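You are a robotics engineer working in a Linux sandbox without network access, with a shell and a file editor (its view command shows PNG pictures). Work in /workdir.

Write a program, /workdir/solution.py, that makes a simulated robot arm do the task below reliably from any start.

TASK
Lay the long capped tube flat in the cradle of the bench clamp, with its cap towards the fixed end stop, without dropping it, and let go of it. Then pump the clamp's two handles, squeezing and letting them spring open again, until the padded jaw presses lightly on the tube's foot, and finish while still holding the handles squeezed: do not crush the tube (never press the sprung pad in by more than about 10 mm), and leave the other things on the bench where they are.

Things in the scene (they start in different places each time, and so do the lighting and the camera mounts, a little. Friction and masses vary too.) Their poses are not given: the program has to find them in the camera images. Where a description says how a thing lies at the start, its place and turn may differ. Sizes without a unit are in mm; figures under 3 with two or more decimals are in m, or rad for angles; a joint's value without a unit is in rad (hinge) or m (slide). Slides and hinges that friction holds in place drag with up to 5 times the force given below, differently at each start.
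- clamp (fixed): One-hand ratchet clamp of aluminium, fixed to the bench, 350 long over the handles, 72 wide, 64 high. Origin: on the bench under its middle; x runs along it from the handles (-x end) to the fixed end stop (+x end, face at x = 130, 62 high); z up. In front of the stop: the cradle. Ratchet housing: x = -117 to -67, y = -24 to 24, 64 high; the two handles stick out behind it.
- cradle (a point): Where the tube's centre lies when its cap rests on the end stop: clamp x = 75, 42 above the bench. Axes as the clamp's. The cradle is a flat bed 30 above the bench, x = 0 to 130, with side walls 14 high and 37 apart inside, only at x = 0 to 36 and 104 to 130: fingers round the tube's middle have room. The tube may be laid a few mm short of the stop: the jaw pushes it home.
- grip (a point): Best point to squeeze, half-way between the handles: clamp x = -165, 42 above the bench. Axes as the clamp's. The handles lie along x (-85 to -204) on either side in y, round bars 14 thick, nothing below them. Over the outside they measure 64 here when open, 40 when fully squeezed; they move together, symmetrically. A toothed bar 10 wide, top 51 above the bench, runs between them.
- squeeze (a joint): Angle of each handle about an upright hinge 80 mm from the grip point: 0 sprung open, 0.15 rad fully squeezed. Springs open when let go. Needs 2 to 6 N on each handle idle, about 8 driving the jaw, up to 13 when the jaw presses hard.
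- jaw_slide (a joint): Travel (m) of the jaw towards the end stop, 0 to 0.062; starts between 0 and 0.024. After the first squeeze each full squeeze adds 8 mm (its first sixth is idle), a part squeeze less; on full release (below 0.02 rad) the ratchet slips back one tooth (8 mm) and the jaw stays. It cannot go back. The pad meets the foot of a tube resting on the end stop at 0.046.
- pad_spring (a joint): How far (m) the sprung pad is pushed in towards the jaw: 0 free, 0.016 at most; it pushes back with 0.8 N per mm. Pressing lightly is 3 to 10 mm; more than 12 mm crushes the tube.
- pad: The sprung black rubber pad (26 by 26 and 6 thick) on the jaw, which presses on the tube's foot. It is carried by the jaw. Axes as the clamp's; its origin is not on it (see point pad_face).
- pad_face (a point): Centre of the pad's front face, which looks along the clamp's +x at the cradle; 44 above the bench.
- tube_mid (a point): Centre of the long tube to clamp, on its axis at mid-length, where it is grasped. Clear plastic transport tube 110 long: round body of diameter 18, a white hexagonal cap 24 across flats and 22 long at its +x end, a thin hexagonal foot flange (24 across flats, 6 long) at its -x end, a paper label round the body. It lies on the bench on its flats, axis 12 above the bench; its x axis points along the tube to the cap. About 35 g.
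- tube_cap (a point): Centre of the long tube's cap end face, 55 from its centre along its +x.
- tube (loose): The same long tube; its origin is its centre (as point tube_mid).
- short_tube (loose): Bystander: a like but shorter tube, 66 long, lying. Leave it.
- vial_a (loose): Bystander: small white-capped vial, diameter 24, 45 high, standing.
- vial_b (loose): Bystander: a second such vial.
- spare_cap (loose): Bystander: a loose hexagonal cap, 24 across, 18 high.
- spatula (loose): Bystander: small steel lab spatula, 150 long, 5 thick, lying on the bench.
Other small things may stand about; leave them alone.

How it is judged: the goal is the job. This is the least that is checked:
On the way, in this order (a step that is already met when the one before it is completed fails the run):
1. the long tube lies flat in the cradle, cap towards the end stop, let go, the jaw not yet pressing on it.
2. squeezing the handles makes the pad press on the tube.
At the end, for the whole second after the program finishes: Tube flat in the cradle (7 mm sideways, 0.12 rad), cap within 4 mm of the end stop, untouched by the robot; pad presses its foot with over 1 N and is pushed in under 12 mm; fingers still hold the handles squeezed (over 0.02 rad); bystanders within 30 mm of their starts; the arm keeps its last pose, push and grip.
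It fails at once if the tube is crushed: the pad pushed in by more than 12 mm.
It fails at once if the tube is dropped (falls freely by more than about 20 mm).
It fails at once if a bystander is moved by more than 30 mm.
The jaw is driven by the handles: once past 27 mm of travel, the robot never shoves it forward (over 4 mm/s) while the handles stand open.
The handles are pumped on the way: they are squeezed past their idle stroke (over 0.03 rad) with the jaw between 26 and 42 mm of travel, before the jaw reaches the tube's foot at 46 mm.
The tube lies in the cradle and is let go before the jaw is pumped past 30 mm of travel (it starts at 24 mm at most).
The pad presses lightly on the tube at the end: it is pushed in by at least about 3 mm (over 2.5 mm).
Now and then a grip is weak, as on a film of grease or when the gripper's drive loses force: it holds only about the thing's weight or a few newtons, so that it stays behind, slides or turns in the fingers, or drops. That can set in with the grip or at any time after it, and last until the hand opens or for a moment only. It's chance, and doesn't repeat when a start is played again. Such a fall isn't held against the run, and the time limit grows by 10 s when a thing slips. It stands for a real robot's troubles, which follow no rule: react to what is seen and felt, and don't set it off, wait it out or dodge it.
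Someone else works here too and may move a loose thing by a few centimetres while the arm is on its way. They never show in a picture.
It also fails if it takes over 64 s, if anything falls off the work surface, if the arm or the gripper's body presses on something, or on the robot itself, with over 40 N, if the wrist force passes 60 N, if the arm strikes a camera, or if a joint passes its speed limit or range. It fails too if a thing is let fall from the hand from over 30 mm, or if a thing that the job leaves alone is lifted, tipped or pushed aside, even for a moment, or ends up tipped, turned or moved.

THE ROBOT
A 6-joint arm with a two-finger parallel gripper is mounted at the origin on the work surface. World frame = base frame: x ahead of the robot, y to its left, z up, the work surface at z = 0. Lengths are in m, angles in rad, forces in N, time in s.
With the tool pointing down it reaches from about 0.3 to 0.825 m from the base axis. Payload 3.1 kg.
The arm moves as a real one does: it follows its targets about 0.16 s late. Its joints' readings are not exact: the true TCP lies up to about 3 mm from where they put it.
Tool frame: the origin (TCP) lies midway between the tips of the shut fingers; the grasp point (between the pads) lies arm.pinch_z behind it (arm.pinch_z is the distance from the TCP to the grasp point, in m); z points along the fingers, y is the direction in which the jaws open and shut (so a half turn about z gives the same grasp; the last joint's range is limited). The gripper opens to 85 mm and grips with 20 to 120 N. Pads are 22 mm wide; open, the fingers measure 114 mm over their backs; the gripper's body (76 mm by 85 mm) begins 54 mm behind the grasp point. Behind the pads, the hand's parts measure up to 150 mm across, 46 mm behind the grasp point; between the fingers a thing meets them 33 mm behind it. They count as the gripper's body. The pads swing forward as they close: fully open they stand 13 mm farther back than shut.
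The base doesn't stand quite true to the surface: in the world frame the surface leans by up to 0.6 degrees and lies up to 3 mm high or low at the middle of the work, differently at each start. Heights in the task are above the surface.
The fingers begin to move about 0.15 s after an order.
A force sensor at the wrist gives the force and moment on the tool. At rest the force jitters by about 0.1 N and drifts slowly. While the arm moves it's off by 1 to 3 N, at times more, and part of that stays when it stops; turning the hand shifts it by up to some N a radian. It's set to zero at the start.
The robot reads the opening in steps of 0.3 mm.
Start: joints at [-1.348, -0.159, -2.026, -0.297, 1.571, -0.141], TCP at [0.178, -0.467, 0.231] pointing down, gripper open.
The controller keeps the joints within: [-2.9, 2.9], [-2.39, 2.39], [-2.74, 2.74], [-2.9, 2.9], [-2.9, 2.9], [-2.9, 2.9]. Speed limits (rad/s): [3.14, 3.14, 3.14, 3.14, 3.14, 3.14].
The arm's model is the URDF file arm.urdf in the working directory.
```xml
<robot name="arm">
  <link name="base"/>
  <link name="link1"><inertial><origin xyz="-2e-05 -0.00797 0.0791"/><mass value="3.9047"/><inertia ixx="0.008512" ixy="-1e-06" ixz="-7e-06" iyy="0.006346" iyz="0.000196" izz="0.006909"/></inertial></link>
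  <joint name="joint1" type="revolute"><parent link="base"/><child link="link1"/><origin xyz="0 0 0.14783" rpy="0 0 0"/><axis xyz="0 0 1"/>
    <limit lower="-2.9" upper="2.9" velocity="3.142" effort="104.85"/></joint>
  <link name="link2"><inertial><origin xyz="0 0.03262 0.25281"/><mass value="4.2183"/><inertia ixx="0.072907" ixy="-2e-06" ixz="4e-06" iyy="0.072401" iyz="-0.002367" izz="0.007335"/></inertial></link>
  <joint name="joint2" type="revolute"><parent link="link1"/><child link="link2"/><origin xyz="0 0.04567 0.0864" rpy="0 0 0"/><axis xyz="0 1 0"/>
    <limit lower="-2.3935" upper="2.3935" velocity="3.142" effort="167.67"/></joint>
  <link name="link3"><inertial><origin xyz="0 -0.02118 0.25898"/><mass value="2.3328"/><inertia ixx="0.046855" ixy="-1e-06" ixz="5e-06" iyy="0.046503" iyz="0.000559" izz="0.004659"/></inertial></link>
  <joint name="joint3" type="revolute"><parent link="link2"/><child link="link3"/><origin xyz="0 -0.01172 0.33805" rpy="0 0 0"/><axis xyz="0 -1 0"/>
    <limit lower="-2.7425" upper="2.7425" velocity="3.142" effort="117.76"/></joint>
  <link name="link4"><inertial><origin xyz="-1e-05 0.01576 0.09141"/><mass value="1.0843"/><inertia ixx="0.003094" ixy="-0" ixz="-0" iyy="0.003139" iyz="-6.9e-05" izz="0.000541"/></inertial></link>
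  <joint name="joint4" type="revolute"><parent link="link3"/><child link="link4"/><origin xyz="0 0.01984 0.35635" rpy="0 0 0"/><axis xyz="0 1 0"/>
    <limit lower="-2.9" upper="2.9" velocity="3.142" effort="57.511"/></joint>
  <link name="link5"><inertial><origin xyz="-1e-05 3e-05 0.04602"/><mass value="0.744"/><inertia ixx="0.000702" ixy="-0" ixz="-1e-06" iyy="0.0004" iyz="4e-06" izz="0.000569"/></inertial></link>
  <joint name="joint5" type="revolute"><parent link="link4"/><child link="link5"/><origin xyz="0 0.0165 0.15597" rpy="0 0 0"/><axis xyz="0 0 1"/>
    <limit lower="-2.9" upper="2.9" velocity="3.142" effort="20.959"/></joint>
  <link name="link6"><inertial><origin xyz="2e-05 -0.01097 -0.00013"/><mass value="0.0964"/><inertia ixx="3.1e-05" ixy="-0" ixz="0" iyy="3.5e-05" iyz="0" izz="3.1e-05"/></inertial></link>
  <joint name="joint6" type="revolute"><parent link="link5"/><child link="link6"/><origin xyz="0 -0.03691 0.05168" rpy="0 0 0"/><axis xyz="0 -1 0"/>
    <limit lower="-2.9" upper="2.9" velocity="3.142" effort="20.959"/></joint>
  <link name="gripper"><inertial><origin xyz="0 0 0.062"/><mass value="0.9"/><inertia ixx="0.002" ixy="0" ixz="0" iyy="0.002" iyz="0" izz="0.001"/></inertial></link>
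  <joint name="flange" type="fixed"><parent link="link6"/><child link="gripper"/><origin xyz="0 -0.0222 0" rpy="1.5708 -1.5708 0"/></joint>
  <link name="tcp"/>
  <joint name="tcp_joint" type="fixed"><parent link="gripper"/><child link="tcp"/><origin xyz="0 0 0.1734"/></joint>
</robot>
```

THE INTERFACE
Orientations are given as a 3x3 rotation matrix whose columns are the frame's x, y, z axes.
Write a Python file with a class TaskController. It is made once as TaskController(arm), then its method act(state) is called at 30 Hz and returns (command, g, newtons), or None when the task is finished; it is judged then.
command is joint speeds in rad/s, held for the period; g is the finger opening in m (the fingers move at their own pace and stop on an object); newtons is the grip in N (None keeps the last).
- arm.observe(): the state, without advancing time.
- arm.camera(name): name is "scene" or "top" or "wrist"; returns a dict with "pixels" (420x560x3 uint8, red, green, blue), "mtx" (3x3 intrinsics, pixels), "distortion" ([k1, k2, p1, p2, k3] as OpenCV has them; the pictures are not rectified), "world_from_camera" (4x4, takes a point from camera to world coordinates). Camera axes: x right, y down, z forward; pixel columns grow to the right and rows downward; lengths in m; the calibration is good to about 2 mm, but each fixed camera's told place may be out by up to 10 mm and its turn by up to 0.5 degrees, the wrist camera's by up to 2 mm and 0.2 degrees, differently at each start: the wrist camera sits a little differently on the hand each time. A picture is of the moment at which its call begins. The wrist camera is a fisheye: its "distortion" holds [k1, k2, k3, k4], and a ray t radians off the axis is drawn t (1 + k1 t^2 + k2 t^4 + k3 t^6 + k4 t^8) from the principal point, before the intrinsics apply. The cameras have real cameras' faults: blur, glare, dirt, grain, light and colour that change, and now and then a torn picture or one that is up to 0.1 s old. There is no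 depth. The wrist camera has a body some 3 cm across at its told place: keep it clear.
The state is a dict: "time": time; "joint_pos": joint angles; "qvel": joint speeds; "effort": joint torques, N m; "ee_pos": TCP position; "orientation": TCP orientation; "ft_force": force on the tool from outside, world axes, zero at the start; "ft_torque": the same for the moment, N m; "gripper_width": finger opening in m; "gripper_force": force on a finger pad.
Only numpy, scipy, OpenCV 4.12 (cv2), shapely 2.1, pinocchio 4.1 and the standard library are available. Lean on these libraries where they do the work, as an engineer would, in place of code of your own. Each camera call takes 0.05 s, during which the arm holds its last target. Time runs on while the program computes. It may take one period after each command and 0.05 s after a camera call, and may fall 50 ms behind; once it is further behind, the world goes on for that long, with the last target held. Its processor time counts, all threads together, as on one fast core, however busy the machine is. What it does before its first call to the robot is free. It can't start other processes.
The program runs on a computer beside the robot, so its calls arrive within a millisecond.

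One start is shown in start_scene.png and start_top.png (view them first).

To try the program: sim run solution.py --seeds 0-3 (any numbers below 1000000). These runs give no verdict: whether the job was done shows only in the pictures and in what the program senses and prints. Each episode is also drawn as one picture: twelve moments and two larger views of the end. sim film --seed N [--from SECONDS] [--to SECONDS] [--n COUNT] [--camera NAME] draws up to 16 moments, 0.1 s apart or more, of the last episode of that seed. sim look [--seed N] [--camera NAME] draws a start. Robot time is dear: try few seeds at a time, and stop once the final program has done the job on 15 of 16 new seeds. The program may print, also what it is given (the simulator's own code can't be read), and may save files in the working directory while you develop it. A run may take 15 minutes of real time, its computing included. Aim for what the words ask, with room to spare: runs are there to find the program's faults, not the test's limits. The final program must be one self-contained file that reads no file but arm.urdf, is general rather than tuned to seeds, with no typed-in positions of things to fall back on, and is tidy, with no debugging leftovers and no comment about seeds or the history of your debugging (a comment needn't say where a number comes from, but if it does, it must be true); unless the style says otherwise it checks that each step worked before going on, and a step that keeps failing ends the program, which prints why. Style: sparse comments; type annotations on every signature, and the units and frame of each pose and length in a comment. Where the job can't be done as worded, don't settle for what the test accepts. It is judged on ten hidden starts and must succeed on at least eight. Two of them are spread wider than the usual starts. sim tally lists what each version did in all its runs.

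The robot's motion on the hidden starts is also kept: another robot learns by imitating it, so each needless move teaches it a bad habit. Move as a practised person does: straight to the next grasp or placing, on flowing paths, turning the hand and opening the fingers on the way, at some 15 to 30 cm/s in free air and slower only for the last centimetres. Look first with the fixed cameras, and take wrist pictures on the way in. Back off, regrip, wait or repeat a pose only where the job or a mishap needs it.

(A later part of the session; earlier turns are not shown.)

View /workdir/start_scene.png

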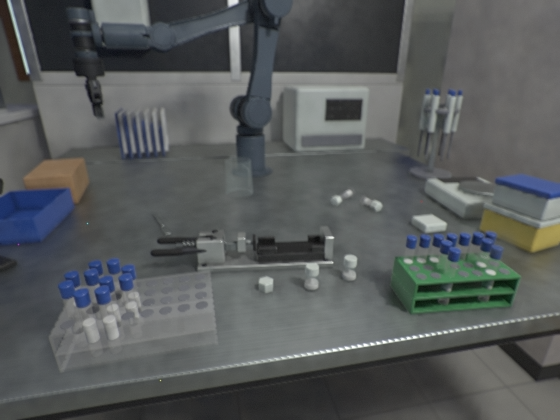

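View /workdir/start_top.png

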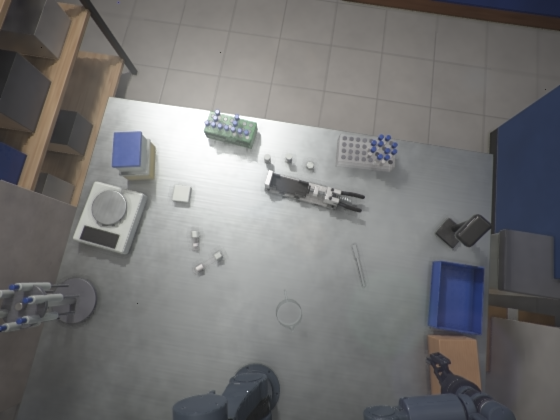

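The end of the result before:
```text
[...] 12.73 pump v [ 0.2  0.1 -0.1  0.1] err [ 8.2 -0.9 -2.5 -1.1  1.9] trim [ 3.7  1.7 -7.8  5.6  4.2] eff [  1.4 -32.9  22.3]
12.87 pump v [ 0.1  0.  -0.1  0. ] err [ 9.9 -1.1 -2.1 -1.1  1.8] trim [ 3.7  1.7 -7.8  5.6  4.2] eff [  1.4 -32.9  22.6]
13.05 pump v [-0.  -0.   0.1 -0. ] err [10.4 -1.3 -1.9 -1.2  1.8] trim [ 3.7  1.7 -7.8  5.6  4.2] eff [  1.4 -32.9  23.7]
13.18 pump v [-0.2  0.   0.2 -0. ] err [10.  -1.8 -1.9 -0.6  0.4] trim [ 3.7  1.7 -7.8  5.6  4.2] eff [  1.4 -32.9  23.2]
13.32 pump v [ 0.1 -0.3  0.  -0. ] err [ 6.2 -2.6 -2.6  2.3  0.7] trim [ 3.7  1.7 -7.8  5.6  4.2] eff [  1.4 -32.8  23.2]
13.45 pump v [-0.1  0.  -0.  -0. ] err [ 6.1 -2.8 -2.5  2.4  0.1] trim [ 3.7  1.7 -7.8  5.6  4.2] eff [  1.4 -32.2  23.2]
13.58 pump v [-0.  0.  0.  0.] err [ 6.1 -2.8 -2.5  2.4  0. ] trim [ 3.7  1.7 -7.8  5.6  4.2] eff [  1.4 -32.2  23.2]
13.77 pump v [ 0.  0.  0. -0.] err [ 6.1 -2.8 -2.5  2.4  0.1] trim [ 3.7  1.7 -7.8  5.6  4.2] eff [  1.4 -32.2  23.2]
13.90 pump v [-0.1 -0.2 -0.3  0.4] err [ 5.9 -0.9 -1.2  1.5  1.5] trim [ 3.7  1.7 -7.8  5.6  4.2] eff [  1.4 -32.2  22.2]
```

```bash
cd /workdir; cat > dev/ident.py <<'E'
import sys,pickle;sys.path.insert(0,'.')
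from solution import *
from scipy.optimize import least_squares
np.set_printoptions(precision=4,suppress=True,linewidth=190)
NOM=np.array([-1.348,-0.159,-2.026,-0.297,1.571,-0.141]); H=.005
runs=[]
for f in ('f0','r0','r1'):
    log,_=pickle.load(open(f'data/{f}.pkl','rb'))
    if f[0]=='r':
        log=[l for l in log if l[3]!='pump']; r=Robot(log[0][0]); q=r.joints; Q=[]
        for l in log: q=r.solve(l[1],q); Q.append(q+l[4])
    else: Q=[l[1] for l in log]
    t=np.array([l[0]['time'] for l in log]); m=np.array([l[0]['joint_pos'] for l in log]); Q=np.array(Q)-m[0]+NOM
    kt=np.ravel(np.c_[t[1:]-1/30+1e-6,t[1:]]); prev=np.vstack([NOM,Q[:-2]]); kq=np.stack([prev,Q[:-1]],1).reshape(-1,6)
    runs.append((t,m,kt,kq))
def sim(p,j,run):
    t,m,kt,kq=run; d,tau,F,ki,b=p; tt=np.arange(0,t[-1],H); u=np.interp(tt-d,kt,kq[:,j]).tolist()
    y=NOM[j]; q=m[0,j]; I=q-y; out=[]; a=1-np.exp(-H/tau)
    for ui in u:
        y+=a*(ui-y); e=y-q; I+=ki*e*H; s=e+I
        q+=(s-F if s>F else s+F if s<-F else 0)*H/(b+H); out.append(q)
    return np.interp(t,tt,out)-m[:,j]
if __name__=='__main__':
  for j in range(6):
    f=lambda p:np.concatenate([sim(p,j,r) for r in runs])
    r=least_squares(f,[.05,.1,.005,2,.01],bounds=([0,.01,0,0,0],[.2,.2,.05,20,.2]),x_scale=[.01,.01,.001,1,.01]); print(j,r.x,r.fun.std(),abs(r.fun).max())
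E
python3 dev/ident.py
```

```text
0 [0.076  0.0765 0.0059 4.4077 0.0123] 0.0030013206544943004 0.011500737374688708
1 [0.0581 0.0971 0.0033 1.079  0.    ] 0.002482654979016835 0.006876515306675657
2 [0.0554 0.1038 0.0026 0.2781 0.    ] 0.0022542306969596387 0.006481159327121011
3 [0.0457 0.1109 0.0027 1.4946 0.    ] 0.0018271511221038868 0.005490965961873595
4 [0.1999 0.2    0.0023 3.1354 0.    ] 0.0027202232302891826 0.008859554186656071
5 [0.0493 0.1051 0.0026 3.845  0.    ] 0.0012809034344296842 0.00420831256220644
```

```bash
cd /workdir; cat > dev/ov.py <<'E'
import sys,pickle;sys.path.insert(0,'.');sys.path.insert(0,'dev')
from solution import *
def overlay(c,model,pose,S=5,size=None,centre=None):
    v=View(c,c['st']); R=frame(pose).rotation
    a,b,_,_,w=map(np.array,zip(*model(to_local(pose,v.eye)/MM)))
    P=(a[:,None]+np.linspace(.15,.85,4)[:,None]*(b-a)[:,None])*MM@R.T+pose[:3]; uv=v.pixels(P); seen=v.sees(P).all(1)
    m=v.pixels(pose[None,:3])[0] if centre is None else np.array(centre); o=m-np.array(size)/2/S
    im=cv2.warpAffine(np.ascontiguousarray(c['pixels'][...,::-1]),np.array([[S,0,-S*o[0]],[0,S,-S*o[1]]]),size,flags=cv2.INTER_CUBIC)
    im=cv2.normalize(im,None,0,255,cv2.NORM_MINMAX)
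    for e,s in zip(uv,seen):
        for p in e: cv2.circle(im,tuple(((p-o)*S).round().astype(int)),1,(0,0,255) if s else (255,0,0),-1)
    return im
if __name__=='__main__':
  rows=[];r2=[]
  for k in (0,1):
    log,pics=pickle.load(open(f'data/r{k}.pkl','rb')); T=[]
    P=[c for c in pics if c['tag']=='pick']; L=[c for c in pics if c['tag']=='lay']; G=[c for c in pics if c['tag']=='go_to_handles']; U=[c for c in pics if c['tag']=='pump']
    for c in P[-2:]:
        f=fit_model(View(c,c['st']),tube_model,c['tube'],(.006,.006,0,.08,0),(.02,.02,.004,.2,.01)); print(f); T.append(overlay(c,tube_model,f.pose,5,(320,640)))
    for c in L[-1:]:
        h=pose_of(pin.SE3(c['st']['orientation']@FLIP,c['st']['ee_pos']))
        f=fit_model(View(c,c['st']),tube_model,compose(h,c['held']),(.003,.003,0,0,0),(.01,.01,.004,.02,.001)); print(relative(h,f.pose),f.quality); T.append(overlay(c,tube_model,f.pose,5,(320,640)))
    rows+=T
    for c,j in ((L[-1],0),(G[-1],[21.6,8.5][k]),(U[-1],53.6)):
        m=lambda e:clamp_model(e,c['tag']!='pump')
        f=fit_model(View(c,c['st']),m,c['clamp'],(.008,.008,0,.016,0),(.02,.02,.004,.1,.004)); print(f)
        r2.append(overlay(c,lambda e:m(e)+jaw_model(e,j),f.pose,4,(480,1000) if j else (400,1000),(262,150 if j<50 else 125)))
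  cv2.imwrite('pics/a.png',np.hstack(rows)); cv2.imwrite('pics/b.png',np.vstack([np.hstack(r2[:3]),np.hstack(r2[3:])]))
E
python3 dev/ov.py
```

View /workdir/pics/a.png

View /workdir/pics/b.png

```text
Fit(pose=array([ 0.55077577,  0.16017375,  0.01434528,  0.90589791, -0.00278287]), quality=np.float64(0.6932829665948876), share=np.float64(1.0))
Fit(pose=array([ 0.55120313,  0.1599954 ,  0.01515386,  0.91109818, -0.00574242]), quality=np.float64(0.7416918776679843), share=np.float64(0.9498598647232325))
[ 1.34001674e-03 -1.18085013e-03  1.73097727e-02  7.60063413e-03
 -1.08416552e-05] 0.8388658095009162
Fit(pose=array([ 6.40459717e-01, -5.56029329e-02,  2.84265423e-03,  1.37801470e+00,
        2.32702058e-05]), quality=np.float64(0.9283946750878492), share=np.float64(0.27058823529411763))
Fit(pose=array([ 6.40008215e-01, -5.68161546e-02, -6.14766415e-05,  1.38421106e+00,
        3.42945491e-03]), quality=np.float64(0.7448360247517344), share=np.float64(1.0))
Fit(pose=array([ 0.64045904, -0.05552399,  0.00232281,  1.38376464, -0.0117997 ]), quality=np.float64(0.713390727398028), share=np.float64(0.7076923076923077))
Fit(pose=array([5.25570959e-01, 1.22772875e-01, 1.16176162e-02, 1.39818722e-01,
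       1.62336160e-04]), quality=np.float64(0.5125277763288699), share=np.float64(0.8806732382678899))
Fit(pose=array([ 0.52367279,  0.12241233,  0.0103484 ,  0.14733333, -0.00189066]), quality=np.float64(0.6569807553724692), share=np.float64(0.8309644592949695))
[ 2.11968355e-03  7.65939909e-04  1.55463454e-02  7.82385440e-04
 -9.08938845e-06] 0.8515489220115037
Fit(pose=array([ 6.59185593e-01,  1.24784101e-01, -1.31238655e-03,  1.74874633e+00,
       -3.82727345e-03]), quality=np.float64(0.927022948711172), share=np.float64(0.27058823529411763))
Fit(pose=array([ 0.65914255,  0.12331652, -0.00420792,  1.75802479,  0.00484426]), quality=np.float64(0.7122351900991832), share=np.float64(1.0))
Fit(pose=array([ 6.59142326e-01,  1.25195908e-01, -1.26275886e-03,  1.75874734e+00,
       -1.52376143e-02]), quality=np.float64(0.725070578719879), share=np.float64(0.7076923076923077))
```

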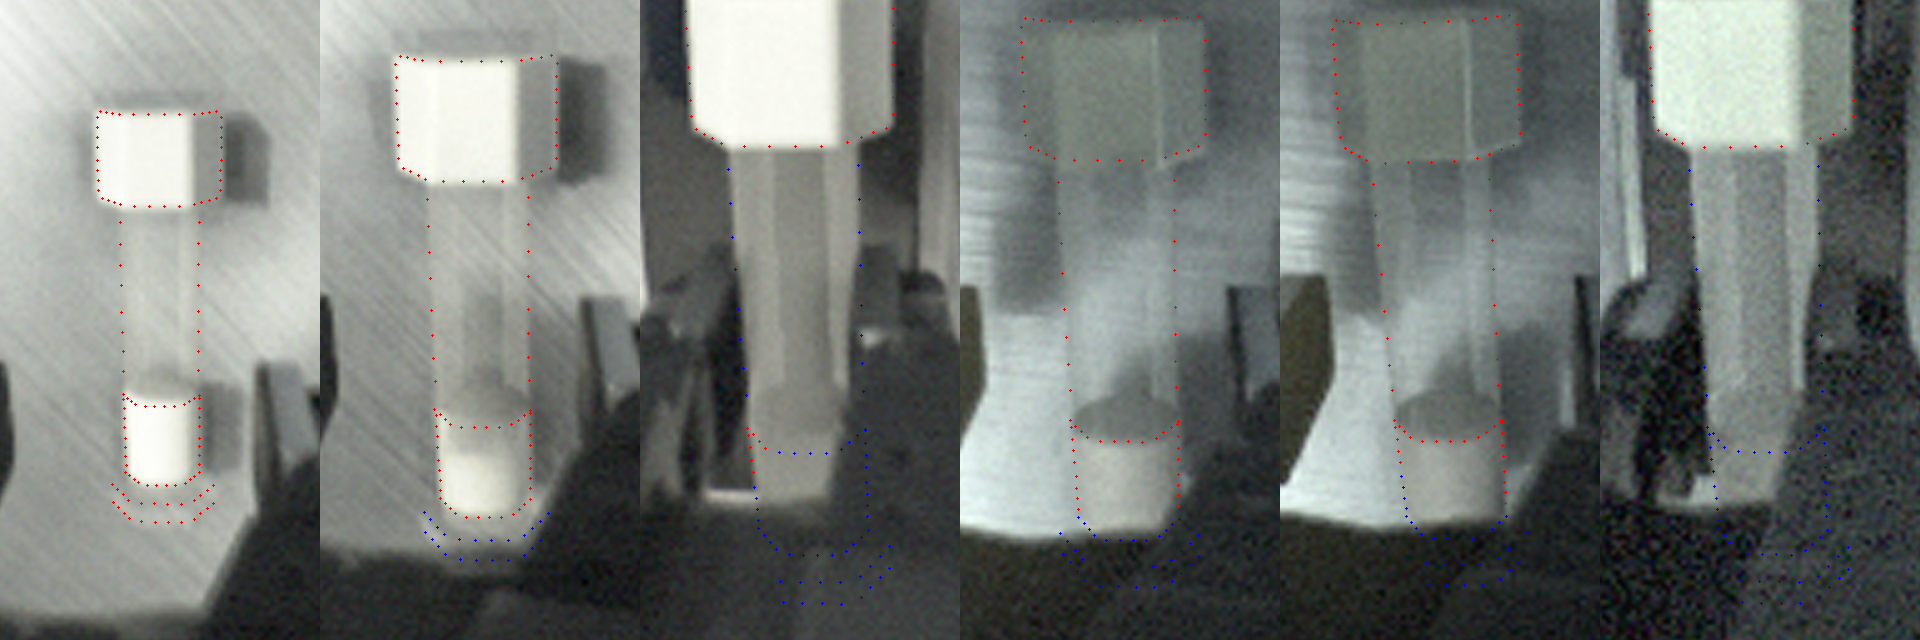

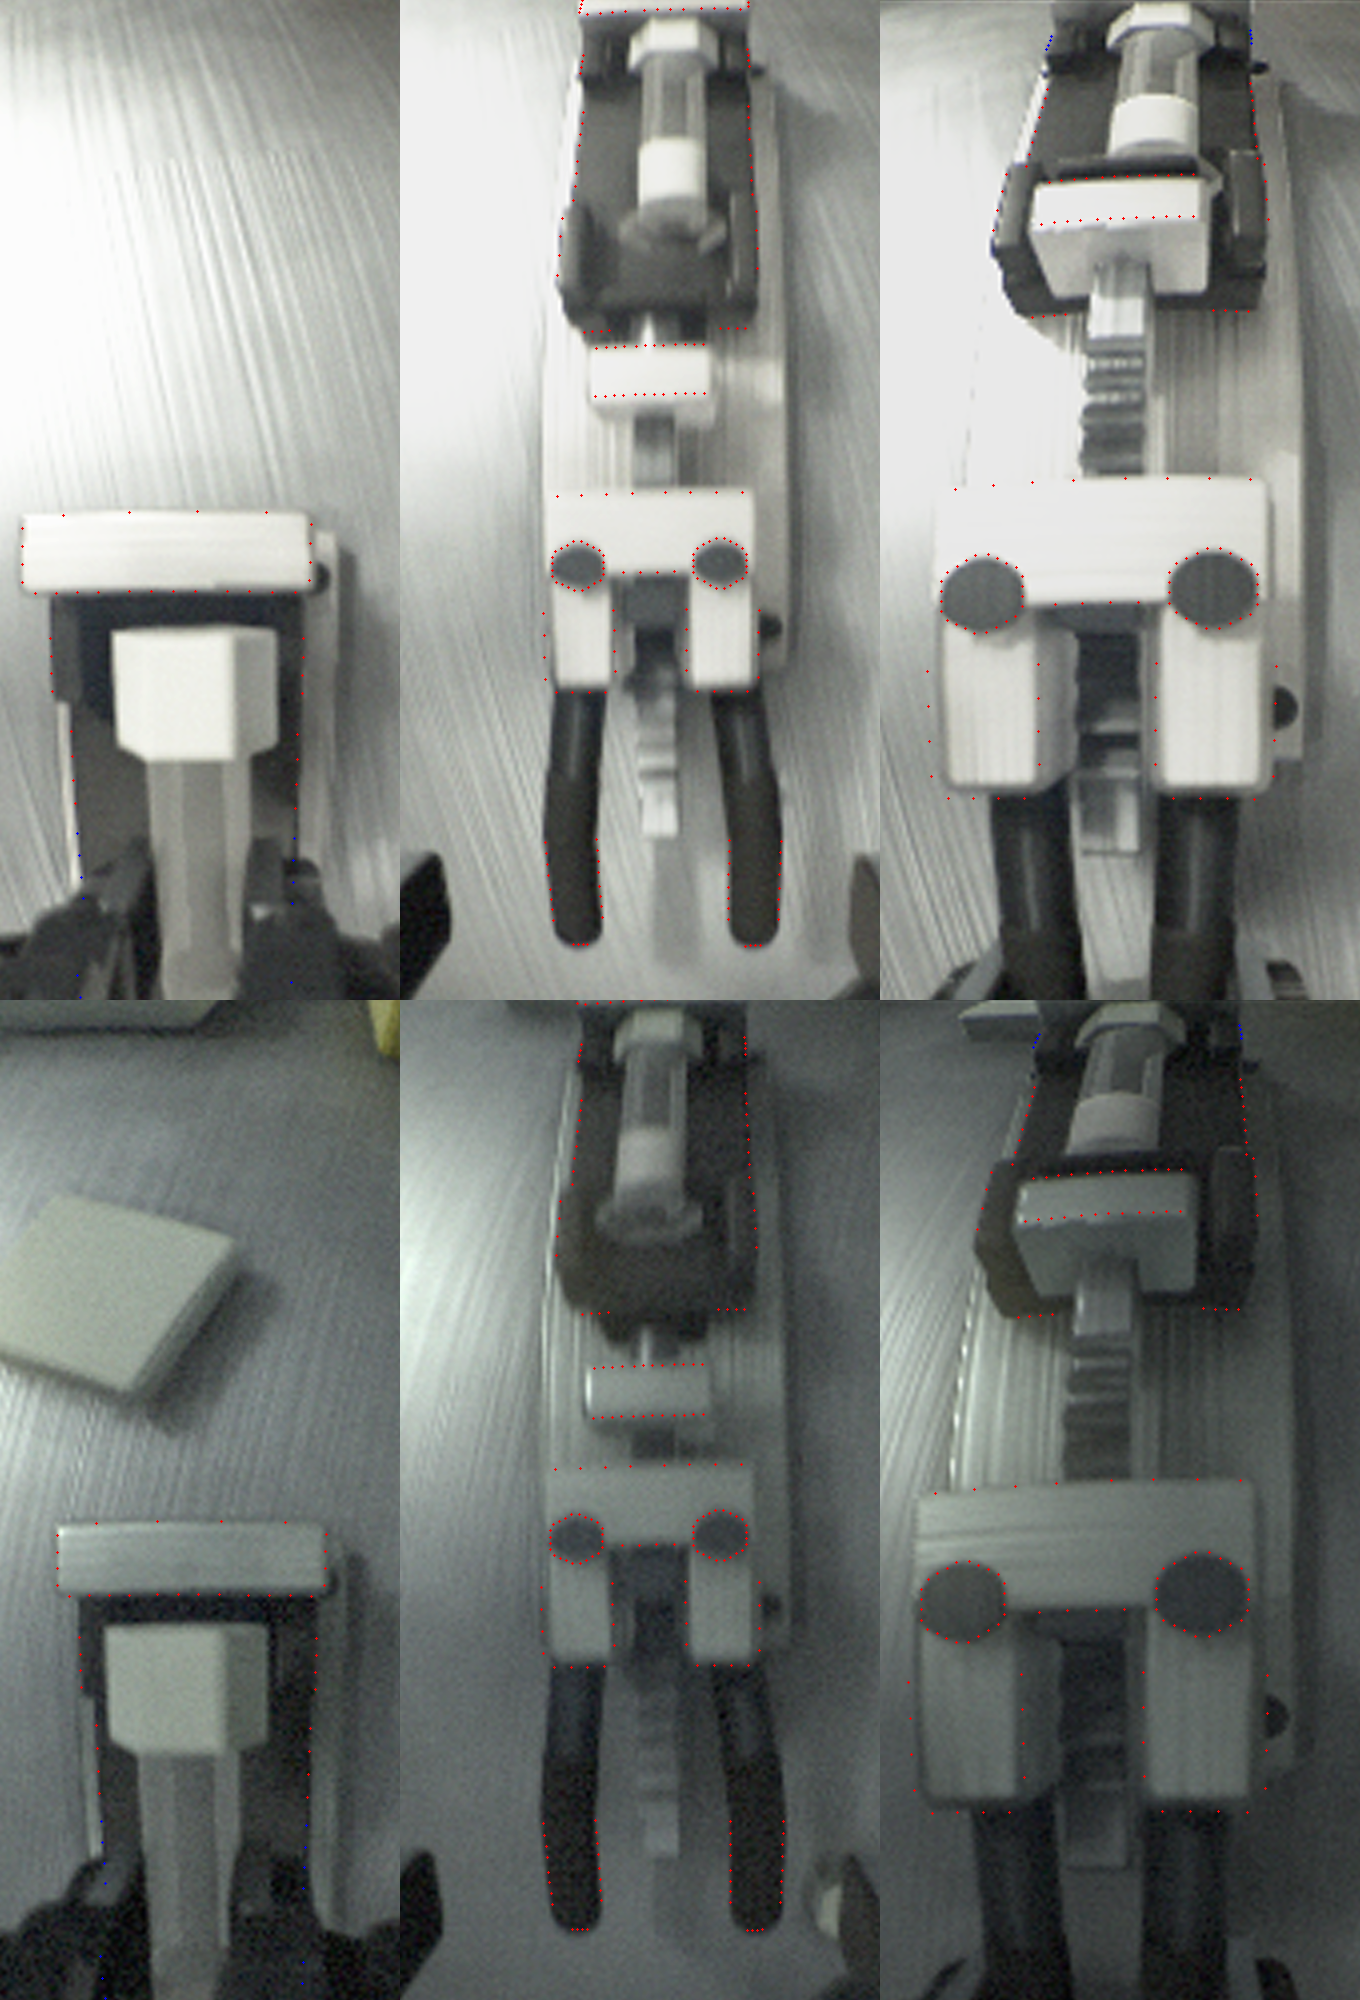

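```bash
cd /workdir; python3 - <<'E'
s=open('solution.py').read()
def rep(a,b,n=1):
    global s
    assert s.count(a)>=1,a
    s=s.replace(a,b)
def between(a,b,new):
    global s
    i=s.index(a); j=s.index(b,i) if b else len(s); s=s[:i]+new+s[j:]
rep("""        slope = -gaussian_filter1d(profile, 1.3, order=1, mode="nearest") / self.STEP
""","""        profile = np.exp(profile - profile.mean(1, keepdims=True))
        slope = -gaussian_filter1d(profile, 1.3, order=1, mode="nearest") / self.STEP
""")
rep("np.sqrt(size / (size.max(1, keepdims=True) + 1e-9)) ** 0.5","(size / (size.max(1, keepdims=True) + 1e-9)) ** 0.25")
between("        edges += [((-117, 8 * s","        if handles_open","""        edges += [((-116.5, 9 * s, 64), (-116.5, 22 * s, 64), cheek, 1, 1.0),
                  ((-115, 8.5 * s, 64), (-93, 8.5 * s, 64), cheek, 1, 1.0),
                  ((-115, 22.3 * s, 64), (-93, 22.3 * s, 64), cheek, 0.5, 1.0)]
""")
rep("WRIST_RANGE = 2.84  # rad, the last joint\n","WRIST_RANGE = 2.84  # rad, the last joint\nHOME = np.array([-1.348, -0.159, -2.026, -0.297, 1.571, -0.141])  # rad: the servos' target at the start\n")
rep("""        self.sent = self.joints.copy()  # rad: the sum of all commands
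""","""        self.sent = (HOME if abs(self.joints - HOME).max() < 0.02 else self.joints).copy()  # rad: the servos' target
""")
between("        self.trim = np.zeros(6)","        self.pose = pose_of","        self.trim = np.zeros(6)  # rad: makes up for joint friction\n")
between("        if self.trimming:","        self.joints = np.clip","        self.trim += 0.3 * (np.clip(0.8 * (self.lagged - self.state[\"joint_pos\"]), -0.01, 0.01) - self.trim)\n")
between("    def yaws(","    def command",'''    def wrist_yaw(self, pose: Array) -> tuple[float, bool]:
        """The yaw (rad) of `pose`, unwrapped to suit the last joint, and whether that joint can reach it."""
        azimuth = np.arctan2(pose[1], pose[0])
        centre = azimuth + self.solve(np.r_[pose[:3], azimuth, 0], np.r_[azimuth, self.joints[1:5], 0])[5]
        turn = wrap(pose[3] - centre)
        return centre + turn, abs(turn) < WRIST_RANGE

''')
between("TUBE_AXIS = ","class Failure",'''TUBE_AXIS = 0.012  # m above what the tube lies on
GRIP_DEPTH = 0.0075  # m from the finger tips up to the tube's axis
SEAT = np.array([0.071, 0, 0.042, 0, 0])  # clamp frame: the tube, laid 4 mm short of the stop
HANDLES = np.array([-0.165, 0, 0.025, 0, 0])  # clamp frame: the hand, with the handles between its pads
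CLEAR = 0.105  # m, world z: the TCP's height for crossing the clamp
CLAMP_LOW = box(-0.122, -0.036, 0.146, 0.036)  # m, clamp frame: the base plate
CLAMP_HIGH = box(-0.204, -0.032, 0.146, 0.032)  # m, clamp frame: all that stands above it
TOOTH = 0.008  # m of jaw travel in a full squeeze
IDLE = 0.0016  # m: a squeeze's idle stroke, as jaw travel
FOOT = 0.046  # m: the jaw's travel when the pad meets the tube
PRESS = 0.0065  # m: how far the pad is to be pushed in
PRESS_SLACK = 0.002  # m
HANDLES_OPEN, HANDLES_SHUT = 0.064, 0.040  # m over the outside
TIME_LIMIT = 62.0  # s


''')
between("        self.held = np.zeros(5)","    # -------- looking",'''        self.held = np.zeros(5)  # the tube in the frame of the hand's pose
        self.side_error = 0.0  # m, hand's y: where the wrist camera puts a thing that is centred in the fingers
        self.jaw_readings: list[float] = []  # m of travel, before pumping
        self.slips = 0

    def act(self, state: dict) -> tuple[Array, float, float] | None:
        self.robot = self.robot or Robot(state)
        self.robot.state = state
        try:
            if state["time"] > TIME_LIMIT + 10 * min(self.slips, 1):
                raise Failure("out of time")
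            if self.eyes:
                next(self.eyes, None)
            next(self.job)
        except StopIteration:
            return None
        except Failure as failure:
            self.note(f"stopped: {failure}")
            return None
        return self.robot.command(), self.robot.opening, self.robot.grip

    def run(self) -> Steps:
        yield from self.survey()
        for _ in range(5):
            if self.seated(self.tube) or ((yield from self.pick()) and (yield from self.lay())):
                if (yield from self.go_to_handles()):
                    yield from self.pump()
                    return
            yield from self.find_again()
        raise Failure("the tube could not be brought into the cradle")

    def note(self, text: str) -> None:
        print(f"{self.robot.state['time']:5.1f} s: {text}")

''')
between("    def fit_tube(","    def add_sighting",'''    def on_bench(self, tube: Array) -> bool:
        return tube[2] < self.clamp[2] + 0.022

    def seated(self, tube: Array, clamp: Array | None = None) -> bool:
        x, y, z, yaw, pitch = relative(self.clamp if clamp is None else clamp, tube) - SEAT
        return -0.009 < x < 0.009 and abs(y) < 0.0065 and abs(z) < 0.006 and abs(yaw) < 0.11 and abs(pitch) < 0.09

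    def fit_tube(self, view: View, guess: Array) -> tuple[Fit, Fit]:
        """The fits with the cap at the guessed end and at the other."""
        if self.on_bench(guess):
            search, spread = (0.006, 0.006, 0, 0.08, 0), (0.02, 0.02, 0.004, 0.2, 0.005)
        else:
            search, spread = (0.005, 0.005, 0.012, 0.08, 0), (0.02, 0.02, 0.01, 0.2, 0.1)
        same = fit_model(view, tube_model, guess, search, spread)
        return same, fit_model(view, tube_model, end_for_end(same.pose), search, spread)

    def search_tube(self, view: View, centre: Array, half: float, on_bench: bool) -> Steps:
        """The best pair of fits within `half` (m) of `centre` (m, world), either on the bench or on the clamp."""
        centre = np.r_[centre[:2], self.clamp[2] + (TUBE_AXIS if on_bench else 0.05)]
        hits = yield from tube_candidates(view, centre, half, self.clamp if on_bench else None, 3)
        pairs = [self.fit_tube(view, pose) for _, pose in hits if on_bench or on_clamp(self.clamp, pose[:3], 0.02)]
        return max(pairs, key=merit, default=(Fit(self.tube, 0.0, 0.0),) * 2)

    def look_at_tube(self, view: View) -> Steps:
        fits = self.fit_tube(view, self.tube)
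        if merit(fits) < 0.66:
            half = 0.08 if self.misses < 2 else 0.2  # m
            fits = max(fits, (yield from self.search_tube(view, self.tube, half, self.on_bench(self.tube))), key=merit)
        known = len(self.tube_sightings) > 1 and any(agree(fit.pose, self.tube, 0.004, 0.06) for fit in fits)
        print("  look", round(self.robot.state["time"], 2), (fits[0].pose * 1e3).round(1), round(fits[0].quality, 2), round(fits[1].quality, 2), round(fits[0].share, 2))
        if merit(fits) > (0.45 if known else 0.56):
            self.add_sighting(fits)
        else:
            self.misses += 1
        yield
        self.look_at_clamp(view)

''')
rep("def middle_pose(",'''def merit(fits: tuple[Fit, ...]) -> float:
    return max(fit.quality * min(1.0, fit.share / 0.75) for fit in fits)


def middle_pose(''')
between("    def look_in_hand(","    # -------- the tube",'''    def look_in_hand(self, view: View) -> None:
        hand = self.robot.measured(view.state)

        def in_hand(shift: float, tilt: float) -> Fit:  # m along the tube, rad about the grip
            guess = compose(hand, self.held + [shift, 0, 0, 0, tilt])
            return fit_model(view, tube_model, guess, (0.004, 0.004, 0, 0, 0), (0.01, 0.01, 0.0005, 0.01, 0.1))

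        fit = in_hand(0, 0)
        if fit.quality < 0.6:
            fit = max((in_hand(*change) for change in product((-0.01, 0, 0.01), (-0.5, -0.25, 0, 0.25, 0.5))),
                      key=lambda other: other.quality * min(1.0, other.share / 0.4))
        seen = relative(hand, fit.pose)
        print("  held", (seen * 1e3).round(1), (self.held * 1e3).round(1), round(fit.quality, 2), round(fit.share, 2))
        if fit.quality > 0.55 and abs(seen[1]) < 0.004:
            self.held[:2] += 0.7 * (seen[:2] - self.held[:2])
            self.held[4] = seen[4] if abs(seen[4]) > 0.2 else 0.0
            self.side_error = self.held[1]
        self.look_at_clamp(view)

''')
rep('''        shift, opening = max(product((0.0, -0.007, 0.007, -0.013, 0.013), (0.040, 0.034, 0.028)), key=clearance)
''','''        choices = product((0.0, -0.007, 0.007, -0.013, 0.013), (0.040, 0.034, 0.028))
        shift, opening = max(choices, key=clearance) if self.on_bench(tube) else (0.0, 0.032)
''')
between("            laying = compose(","        if not options",'''            yaw, can_pick = self.robot.wrist_yaw(hand)
            lay_yaw, can_lay = self.robot.wrist_yaw(compose(self.clamp, np.r_[SEAT[:3], turn, 0]))
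            if can_pick and can_lay:
                cost = 1.2 * abs(yaw - from_yaw) + abs(lay_yaw - yaw) + 1.3 * turn
                options.append((cost, np.r_[hand[:3], yaw, hand[4]]))
''')
between("        yield from robot.wait(0.5, lambda: robot.arrived(0.003))\n        robot.opening, robot.grip","    def holding",'''        yield from robot.wait(0.5, lambda: robot.arrived(0.003))
        robot.opening, robot.grip = 0.0, 40.0
        yield from robot.wait(0.8, lambda: robot.state["gripper_width"] < 0.019)
        yield from robot.wait(0.15, lambda: robot.state["gripper_force"] > 30)
        x, _, z, yaw, _ = relative(robot.measured(), self.tube)
        self.held = np.array([x, self.side_error, z, np.pi * (abs(yaw) > np.pi / 2), 0])
        print("  grasp", outcome, (relative(robot.measured(), self.tube) * 1e3).round(1), robot.state["gripper_width"], robot.state["gripper_force"], robot.state["ft_force"].round(1))
        if not self.holding():
            self.note("the fingers did not close on the tube's body")
        return self.holding()

''')
rep("return 0.014 < self.robot","return 0.013 < self.robot")
between("    def lay(",None,'''    def lay(self) -> Steps:
        robot = self.robot
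        start = robot.pose.copy()
        yaw, _ = robot.wrist_yaw(compose(self.clamp, np.r_[SEAT[:3], self.held[3], 0]))

        def goal() -> Array:
            hand = pose_of(frame(self.clamp) * frame(SEAT) * frame(self.held).inverse())
            return np.r_[hand[:2], hand[2] - 0.002, yaw + wrap(hand[3] - yaw), hand[4]]

        def route(end: Array) -> list[Array]:
            back = -np.r_[frame(self.clamp).rotation[:, 0], 0, 0]
            return [at_height(start, (start[2] + CLEAR) / 2 + 0.01), at_height(start, CLEAR + 0.02),
                    at_height(end, CLEAR + 0.02) + 0.012 * back, end + 0.055 * UP + 0.008 * back,
                    end + 0.025 * UP + 0.002 * back, end]

        def near() -> bool:
            offset = robot.measured() - goal()
            return np.linalg.norm(offset[:2]) < 0.1 and abs(offset[3]) < 0.5 and offset[2] > 0.018

        def lost() -> bool:
            return not self.holding()

        self.eyes = self.watch(self.look_in_hand, near, 0.2)
        outcome = yield from robot.travel(route, goal, give_up=lost, touch=3.0, creep=0.025)
        self.eyes = None
        if outcome == "touched" and robot.pose[2] > goal()[2] + 0.007:
            self.note("the tube touched early: pressing it flat")
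            robot.grip = 20.0
            outcome = yield from robot.travel(lambda end: [end], goal, give_up=lost, touch=8.0, creep=0.02)
        if outcome == "done":
            yield from robot.wait(0.3, lambda: robot.arrived(0.004))
        self.expect_tube(compose(robot.measured(), self.held))
        print("  lay", outcome, (relative(self.clamp, self.tube) * 1e3).round(1))
        if lost():
            self.slips += 1
            self.note("the tube slipped from the fingers")
            return False
        if self.tube[2] > compose(self.clamp, SEAT)[2] + 0.035:
            raise Failure("the tube is blocked too high above the cradle to let go of it")
        robot.opening = 0.036
        yield from robot.wait(0.6, lambda: robot.state["gripper_width"] > 0.022)
        return True

    def find_again(self) -> Steps:
        """Look for a tube that is not where it should be: from above first, then from farther back."""
        robot = self.robot
        if robot.state["gripper_width"] < 0.036:
            robot.opening = 0.036
            yield from robot.wait(0.6, lambda: robot.pose[2] > 0.08 or robot.state["gripper_width"] > 0.032)
        around = self.tube.copy()
        for height, back, half in ((0.11, 0.0, 0.16), (0.22, 0.06, 0.3)):  # m
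            vantage = compose(np.r_[robot.pose[:4], 0], np.array([-back, 0, max(height - robot.pose[2], 0), 0, 0]))
            vantage[3] = robot.pose[3]
            yield from robot.travel(lambda end: [at_height(robot.pose, end[2]), end], lambda: vantage, creep=0.15)
            for _ in range(2):
                yield from robot.wait(0.15)
                view = self.wrist_view()
                self.look_at_clamp(view)
                fits = yield from self.search_tube(view, around, half, True)
                if merit(fits) < 0.7:
                    middle = compose(self.clamp, np.array([0.03, 0, 0, 0, 0]))
                    fits = max(fits, (yield from self.search_tube(view, middle, 0.16, False)), key=merit)
                print("  again", (fits[0].pose * 1e3).round(1), round(fits[0].quality, 2), round(fits[1].quality, 2), round(fits[0].share, 2))
                if merit(fits) > 0.58:
                    self.expect_tube(max(fits, key=lambda fit: fit.quality).pose)
                    return
        self.expect_tube(self.best_guess(self.top_view(), around))

    # -------- the handles

    def go_to_handles(self) -> Steps:
        """Move over to the handles, checking on the way that the tube lies in the cradle; returns whether it does."""
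        robot = self.robot
        start = robot.pose.copy()
        yaw, reachable = robot.wrist_yaw(compose(self.clamp, HANDLES))
        if not reachable:
            raise Failure("the wrist cannot line up with the handles")
        verdicts: list[bool] = []

        def goal() -> Array:
            hand = compose(self.clamp, HANDLES - [0, self.side_error, 0, 0, 0])
            return np.r_[hand[:3], yaw + wrap(hand[3] - yaw), 0]

        def route(end: Array) -> list[Array]:
            return [at_height(start, max(start[2], 0.08)), at_height(start, max(start[2], CLEAR)),
                    at_height(end, CLEAR), end + 0.045 * UP, end]

        def look(view: View) -> None:
            robot.opening = 0.080
            clamp = self.look_at_clamp(view)
            if clamp is None:
                return
            if not any(verdicts):
                fit, other_way = self.fit_tube(view, compose(clamp, SEAT))
                print("  seat", (relative(clamp, fit.pose) * 1e3).round(1), round(fit.quality, 2), round(other_way.quality, 2), round(fit.share, 2))
                if fit.share > 0.7:
                    verdicts.append(fit.quality > max(0.5, other_way.quality) and self.seated(fit.pose, clamp))
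            jaw = measure_jaw(view, clamp, -0.003, 0.028)
            if jaw is not None:
                self.jaw_readings.append(jaw)

        def in_sight() -> bool:
            hand = robot.measured()
            return hand[2] > (0.07 if robot.opening < 0.06 else 0.05) and abs(hand[3] - yaw) < 1.2

        def misplaced() -> bool:
            return not any(verdicts) and (len(verdicts) >= 3 or robot.state["time"] > deadline)

        deadline = robot.state["time"] + 5
        self.eyes = self.watch(look, in_sight)
        outcome = yield from robot.travel(route, goal, lambda: any(verdicts) and robot.state["gripper_width"] > 0.074,
                                          0.06, misplaced, touch=12.0, creep=0.07)
        self.eyes = None
        if outcome == "gave up":
            self.note("the tube does not lie in the cradle")
            return False
        if robot.pose[2] > goal()[2] + 0.006:
            raise Failure("the fingers are blocked above the handles")
        yield from robot.wait(0.5, lambda: robot.arrived(0.004))
        return True

    def squeeze(self, advance: float) -> Steps:
        """Squeeze far enough to add `advance` (m) to the jaw's travel; returns whether the fingers got there."""
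        robot = self.robot
        width = HANDLES_OPEN - (HANDLES_OPEN - HANDLES_SHUT) * (IDLE + advance) / (IDLE + TOOTH)
        robot.opening = width - (0.003 if advance >= TOOTH else 0.0005)
        sideways = np.r_[frame(robot.pose).rotation[:, 1], 0, 0]
        rest_force, narrowest = robot.state["ft_force"], 1.0
        end = robot.state["time"] + 0.9
        while robot.state["time"] < end:
            yield
            now = robot.state["gripper_width"]
            narrowest = min(narrowest, now)
            if now <= width + 0.0004:
                return True
            if narrowest < HANDLES_OPEN and now > narrowest + 0.002:
                break
            if now < HANDLES_OPEN:
                push = (robot.state["ft_force"] - rest_force) @ sideways[:3]  # N; yielding to it centres the hand
                robot.pose = robot.pose + sideways * np.clip(push, -25, 25) * 0.0004 * DT
        return False

    def read_jaw(self, low: float, high: float, expected: float | None) -> Steps:
        """The jaw's travel (m) between `low` and `high`, from one picture if that is as `expected`, else from more."""
        readings = []
        for _ in range(5):
            view = self.wrist_view()
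            clamp = self.look_at_clamp(view, handles_open=False)
            jaw = None if clamp is None else measure_jaw(view, clamp, low, high)
            print("  jaw", jaw and round(jaw * 1e3, 1), expected and round(expected * 1e3, 1), self.robot.state["ft_force"].round(0))
            if jaw is not None:
                if expected is not None and abs(jaw - expected) < 0.002:
                    return (jaw + expected) / 2
                if any(abs(jaw - other) < 0.0015 for other in readings):
                    return jaw
                readings.append(jaw)
            yield from self.robot.wait(0.1)
        if expected is None:
            raise Failure("the jaw is not to be seen")
        self.note("the jaw is not to be seen: going by the count of squeezes")
        return expected

    def pump(self) -> Steps:
        robot = self.robot
        robot.grip = 25.0
        jaw = np.median(self.jaw_readings) if self.jaw_readings else (yield from self.read_jaw(-0.003, 0.028, None))
        print("  jaw0", np.round(self.jaw_readings, 4))
        in_step = False  # whether the ratchet is known to start its stroke at a tooth

        def giving_way() -> bool:
            return robot.state["gripper_width"] > robot.opening + 0.005

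        for _ in range(14):
            left = FOOT + PRESS - jaw
            advance = TOOTH if left > TOOTH - PRESS_SLACK else max(left, 0.001)
            complete = yield from self.squeeze(advance)
            if complete and left - advance < PRESS_SLACK:
                complete = not (yield from robot.wait(0.15, giving_way))
            last = complete and left - advance < PRESS_SLACK
            if not last:
                robot.opening = HANDLES_OPEN + 0.005
                yield from robot.wait(0.1)
            expected = jaw + advance if complete and in_step else None
            jaw = yield from self.read_jaw(jaw - 0.003, jaw + advance + 0.005, expected)
            in_step = complete and advance >= TOOTH
            if last and jaw > FOOT + PRESS - PRESS_SLACK - 0.0005 and not giving_way():
                self.note(f"done: the pad is pushed in by about {(jaw - FOOT) / MM:.1f} mm")
                return
            if not complete:
                self.note("a squeeze fell short")
                robot.grip = 35.0
            robot.opening = HANDLES_OPEN + 0.005
            yield from robot.wait(1.0, lambda: robot.state["gripper_width"] > HANDLES_OPEN)
        raise Failure("the jaw does not reach the tube")
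''')
rep("""            yield from robot.travel(lambda end: [at_height(robot.pose, end[2]), end], lambda: vantage, creep=0.15)""","""            above = at_height(robot.pose, vantage[2])
            yield from robot.travel(lambda end: [above, end], lambda: vantage, creep=0.15)""")
open('solution.py','w').write(s)
E
sh dev/go.sh 2-5
```

```text
seed 2: ran (14.78 s, 0.53 s of it while the program computed)
  peaks (forces smoothed over 0.04 s; joint_speed as a share of its limit): {'wrist_N': 29.11, 'joint_speed': 0.42}; upsets: ['tube was moved 19 mm at 3.2 s']
  printed:
      look 2.83 [4.7490e+02 6.4200e+01 9.7000e+00 1.0795e+03 5.0000e-01] 0.52 0.44 1.0
      look 3.12 [4.757e+02 6.360e+01 8.000e+00 9.691e+02 2.000e-01] 0.57 0.43 1.0
      look 3.4 [ 4.9090e+02  5.5200e+01  5.7000e+00  1.0315e+03 -1.0000e-01] 0.74 0.55 1.0
      look 3.6 [ 4.9050e+02  5.4100e+01  3.5000e+00  1.0333e+03 -4.0000e-01] 0.79 0.5 1.0
      look 3.88 [ 4.901e+02  5.350e+01  4.600e+00  1.034e+03 -7.000e-01] 0.67 0.53 1.0
      look 4.25 [ 4.9030e+02  5.4300e+01  8.3000e+00  1.0305e+03 -1.0000e+00] 0.66 0.48 1.0
      grasp done [-2.6  1.   4.6 -4.   5.4] 0.016550000000000002 50.75585397396935 [-11.6   3.7  27.3]
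      held [  -1.2   -0.6    4.7    2.3 -137.1] [-2.6  0.   4.6  0.   0. ] 0.6 0.58
      held [   0.8   -0.8    4.6    0.7 -211. ] [-1.6 -0.4  4.6  0.   0. ] 0.64 0.59
      held [  -0.4   -0.8    4.6   -0.2 -194. ] [ 1.00e-01 -7.00e-01  4.60e+00  0.00e+00 -2.11e+02] 0.65 0.59
      held [ -2.9  -0.9   4.3   1.3 444.3] [-0.3 -0.8  4.6  0.   0. ] 0.65 0.49
      held [ -3.   -1.    4.6   0.6 442.4] [ -2.1  -0.9   4.6   0.  444.3] 0.6 0.49
      lay touched [ 68.1  -1.4  43.5  -1.5 123.9]
      seat [ 66.1  -0.7  34.6  -1.1 -88.5] 0.87 0.66 0.75
      seat [70.4 -0.4 32.6 -1.9  1.4] 0.83 0.55 1.0
      seat [67.7 -0.7 40.8  3.2 15.4] 0.86 0.56 1.0
      jaw0 [0.0158 0.0164 0.015 ]
      jaw 22.0 None [-15.   3.  18.]
      jaw 22.6 None [-2.  1. -2.]
      jaw 30.0 30.6 [-12.   3.  23.]
      jaw 37.7 38.3 [-11.   3.  24.]
      jaw 45.6 46.0 [-9.  2. 20.]
      jaw 53.0 53.8 [-16.   3.  25.]
     13.4 s: done: the pad is pushed in by about 7.4 mm
    rec 2 clamp [ 698.   18.   -3. 1411.  -15.]
seed 3: ran (16.73 s, 0.45 s of it while the program computed)
  peaks (forces smoothed over 0.04 s; joint_speed as a share of its limit): {'wrist_N': 27.23, 'joint_speed': 0.57}; upsets: ['tube was moved 25 mm at 2.1 s']
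  printed:
      look 2.25 [ 4.6790e+02 -1.0190e+02  1.3200e+01 -1.3715e+03  1.0000e-01] 0.32 0.24 1.0
      look 2.53 [485.6 -39.4  12.8 612.9  -0. ] 0.25 0.23 0.72
      look 2.98 [ 5.665e+02 -4.950e+01  1.260e+01  7.194e+02 -1.000e-01] 0.43 0.29 0.71
      look 3.3 [ 4.8920e+02 -3.5800e+01  1.1200e+01 -2.2771e+03 -1.0000e-01] 0.25 0.28 0.83
      look 3.62 [476.  -23.2  12.4 535.5  -0. ] 0.38 0.65 0.72
      look 3.77 [ 4.8120e+02 -1.1900e+01  7.6000e+00 -2.3901e+03  4.0000e-01] 0.8 0.54 0.56
      look 3.97 [ 4.8300e+02 -1.3200e+01  6.5000e+00 -2.4351e+03  4.0000e-01] 0.74 0.51 0.7
      look 4.25 [ 4.8280e+02 -1.3400e+01  6.5000e+00 -2.4288e+03  2.0000e-01] 0.7 0.44 1.0
      look 4.53 [  482.2   -13.6     8.  -2429.2     0. ] 0.75 0.41 0.97
      grasp done [-0.1  0.1  7.4 -0.1 -0.2] 0.016550000000000002 39.181387424468994 [-1.2 -0.7 -0.3]
      held [  1.8  -0.3   7.4  -2.7 -70.5] [-0.1  0.   7.4  0.   0. ] 0.68 0.62
      held [  2.   -0.3   7.5  -1.9 -82.3] [ 1.3 -0.2  7.4  0.   0. ] 0.63 0.58
      held [  2.2  -0.2   7.5  -2.7 -95.4] [ 1.8 -0.3  7.4  0.   0. ] 0.71 0.62
      held [  2.    0.2   7.5  -9.3 -82.1] [ 2.  -0.2  7.4  0.   0. ] 0.74 0.51
      lay done [70.6  0.1 43.6  1.6  0.2]
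      seat [69.8 -1.8 45.6 22.2 16.9] 0.84 0.52 1.0
      jaw0 [0.01   0.0032 0.003 ]
      jaw 12.8 None [-17.   3.  19.]
      jaw 12.8 None [-2. -0. -2.]
      jaw 21.0 20.8 [-9.  1. 20.]
      jaw 29.1 28.9 [-9. -1. 22.]
      jaw 37.4 37.0 [-16.   3.  22.]
      jaw 44.8 45.2 [-8.  1. 20.]
      jaw 52.2 53.0 [-9.  1. 24.]
     15.4 s: done: the pad is pushed in by about 6.6 mm
    rec 5 clamp [ 633.   29.   -2. 1606.   -8.]
seed 4: ran (14.28 s, 0.48 s of it while the program computed)
  peaks (forces smoothed over 0.04 s; joint_speed as a share of its limit): {'wrist_N': 32.9, 'joint_speed': 0.34}
  printed:
      look 2.73 [ 5.0340e+02  2.0800e+01  1.2300e+01  1.7277e+03 -2.0000e-01] 0.81 0.53 1.0
      look 3.02 [ 5.0430e+02  2.1100e+01  1.1100e+01  1.7127e+03 -2.0000e-01] 0.84 0.55 1.0
      look 3.3 [ 5.0460e+02  2.1000e+01  9.4000e+00  1.7109e+03 -2.0000e-01] 0.79 0.53 1.0
      look 3.58 [ 5.0460e+02  2.0000e+01  9.7000e+00  1.7078e+03 -3.0000e-01] 0.71 0.57 1.0
      look 3.87 [ 5.0450e+02  2.0000e+01  1.0500e+01  1.7073e+03 -5.0000e-01] 0.75 0.55 1.0
      look 4.15 [ 5.047e+02  2.090e+01  1.600e+01  1.711e+03 -3.000e-01] 0.74 0.4 1.0
      grasp done [ 1.5  0.4  6.5  0.5 -7.5] 0.016550000000000002 40.879921099384546 [-0.4  1.   6.7]
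      held [ 3.2e+00 -1.0e-01  6.5e+00 -6.7e+00 -1.5e+02] [1.5 0.  6.5 0.  0. ] 0.55 0.62
      held [  2.9   0.6   6.5   1.4 -19.8] [ 2.7 -0.   6.5  0.   0. ] 0.47 0.52
      held [  2.2  -0.5   6.5  -2.8 492. ] [ 2.7 -0.   6.5  0.   0. ] 0.58 0.45
      held [  2.1   0.    6.6  -7.  -80.9] [ 2.30e+00 -4.00e-01  6.50e+00  0.00e+00  4.92e+02] 0.59 0.62
      held [  1.4   0.3   6.7 -12.2 -37. ] [ 2.2 -0.1  6.5  0.   0. ] 0.6 0.61
      lay done [70.5 -0.8 43.1 -0.9 -0.4]
      seat [66.2 -2.5 45.1 -3.5 27.5] 0.83 0.51 0.98
      jaw0 [0.0188 0.016 ]
      jaw 21.4 None [-17.   3.  20.]
      jaw 21.4 None [ 0.  1. -1.]
      jaw 28.8 29.4 [-14.   7.  22.]
      jaw 36.5 37.1 [-8.  4. 20.]
      jaw 45.0 44.8 [-10.   4.  23.]
      jaw 52.1 52.9 [-8.  5. 25.]
     12.9 s: done: the pad is pushed in by about 6.5 mm
    rec 3 clamp [ 605.  -66.    0. 1408.   -7.]
seed 5: ran (16.1 s, 0.48 s of it while the program computed)
  peaks (forces smoothed over 0.04 s; joint_speed as a share of its limit): {'wrist_N': 30.84, 'joint_speed': 0.5}
  printed:
      look 2.52 [ 4.7340e+02  1.0320e+02  1.1900e+01 -1.8159e+03 -1.0000e-01] 0.42 0.45 0.85
      look 2.8 [ 380.6   68.7    9.3 3198.7    0. ] 0.37 0.46 0.9
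      look 3.25 [4.4100e+02 9.0100e+01 7.0000e+00 2.4869e+03 2.0000e-01] 0.53 0.6 0.79
      look 3.32 [ 4.285e+02  9.120e+01  7.200e+00 -6.197e+02 -3.000e-01] 0.72 0.51 1.0
      look 3.6 [ 4.283e+02  9.070e+01  7.600e+00 -6.154e+02 -4.000e-01] 0.74 0.47 1.0
      look 3.97 [ 4.283e+02  8.960e+01  9.400e+00 -6.041e+02 -6.000e-01] 0.56 0.43 1.0
      grasp done [-0.3 -0.5  6.9 -0.   1.5] 0.016550000000000002 39.43920844205422 [-0.3 -1.3  3.1]
      held [  1.6  -0.3   7.1 -10.  -93.7] [-0.3  0.   6.9  0.   0. ] 0.63 0.68
      held [  0.7  -0.4   7.1  -7.1 -70.7] [ 1.  -0.2  6.9  0.   0. ] 0.64 0.52
      held [   1.8   -0.3    7.1   -6.6 -107.9] [ 0.8 -0.4  6.9  0.   0. ] 0.64 0.57
      held [  1.1  -0.1   7.1  -9.2 -72.7] [ 1.5 -0.3  6.9  0.   0. ] 0.67 0.57
      lay done [70.7  0.2 42.2  0.1  0.1]
      seat [70.7 -0.6 46.2  1.  24.7] 0.85 0.57 1.0
      jaw0 [0.01   0.0022 0.0024]
      jaw 5.8 None [-19.  -0.  21.]
      jaw 5.4 None [-2. -1. -2.]
      jaw 13.8 13.4 [-16.  -2.  23.]
      jaw 21.8 21.6 [-17.   0.  23.]
      jaw 29.5 29.7 [-9.  0. 21.]
      jaw 37.2 37.6 [-5. -1. 21.]
      jaw 45.2 45.4 [-7. -1. 22.]
      jaw 52.9 53.3 [-9. -1. 22.]
     14.8 s: done: the pad is pushed in by about 7.1 mm
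    rec 4 clamp [ 589.  117.   -2. 1488.  -21.]
seed 2 drawn, picture: /workdir/pics/film_57_2.png
seed 3 drawn, picture: /workdir/pics/film_57_3.png
seed 4 drawn, picture: /workdir/pics/film_57_4.png
seed 5 drawn, picture: /workdir/pics/film_57_5.png
4 run
```

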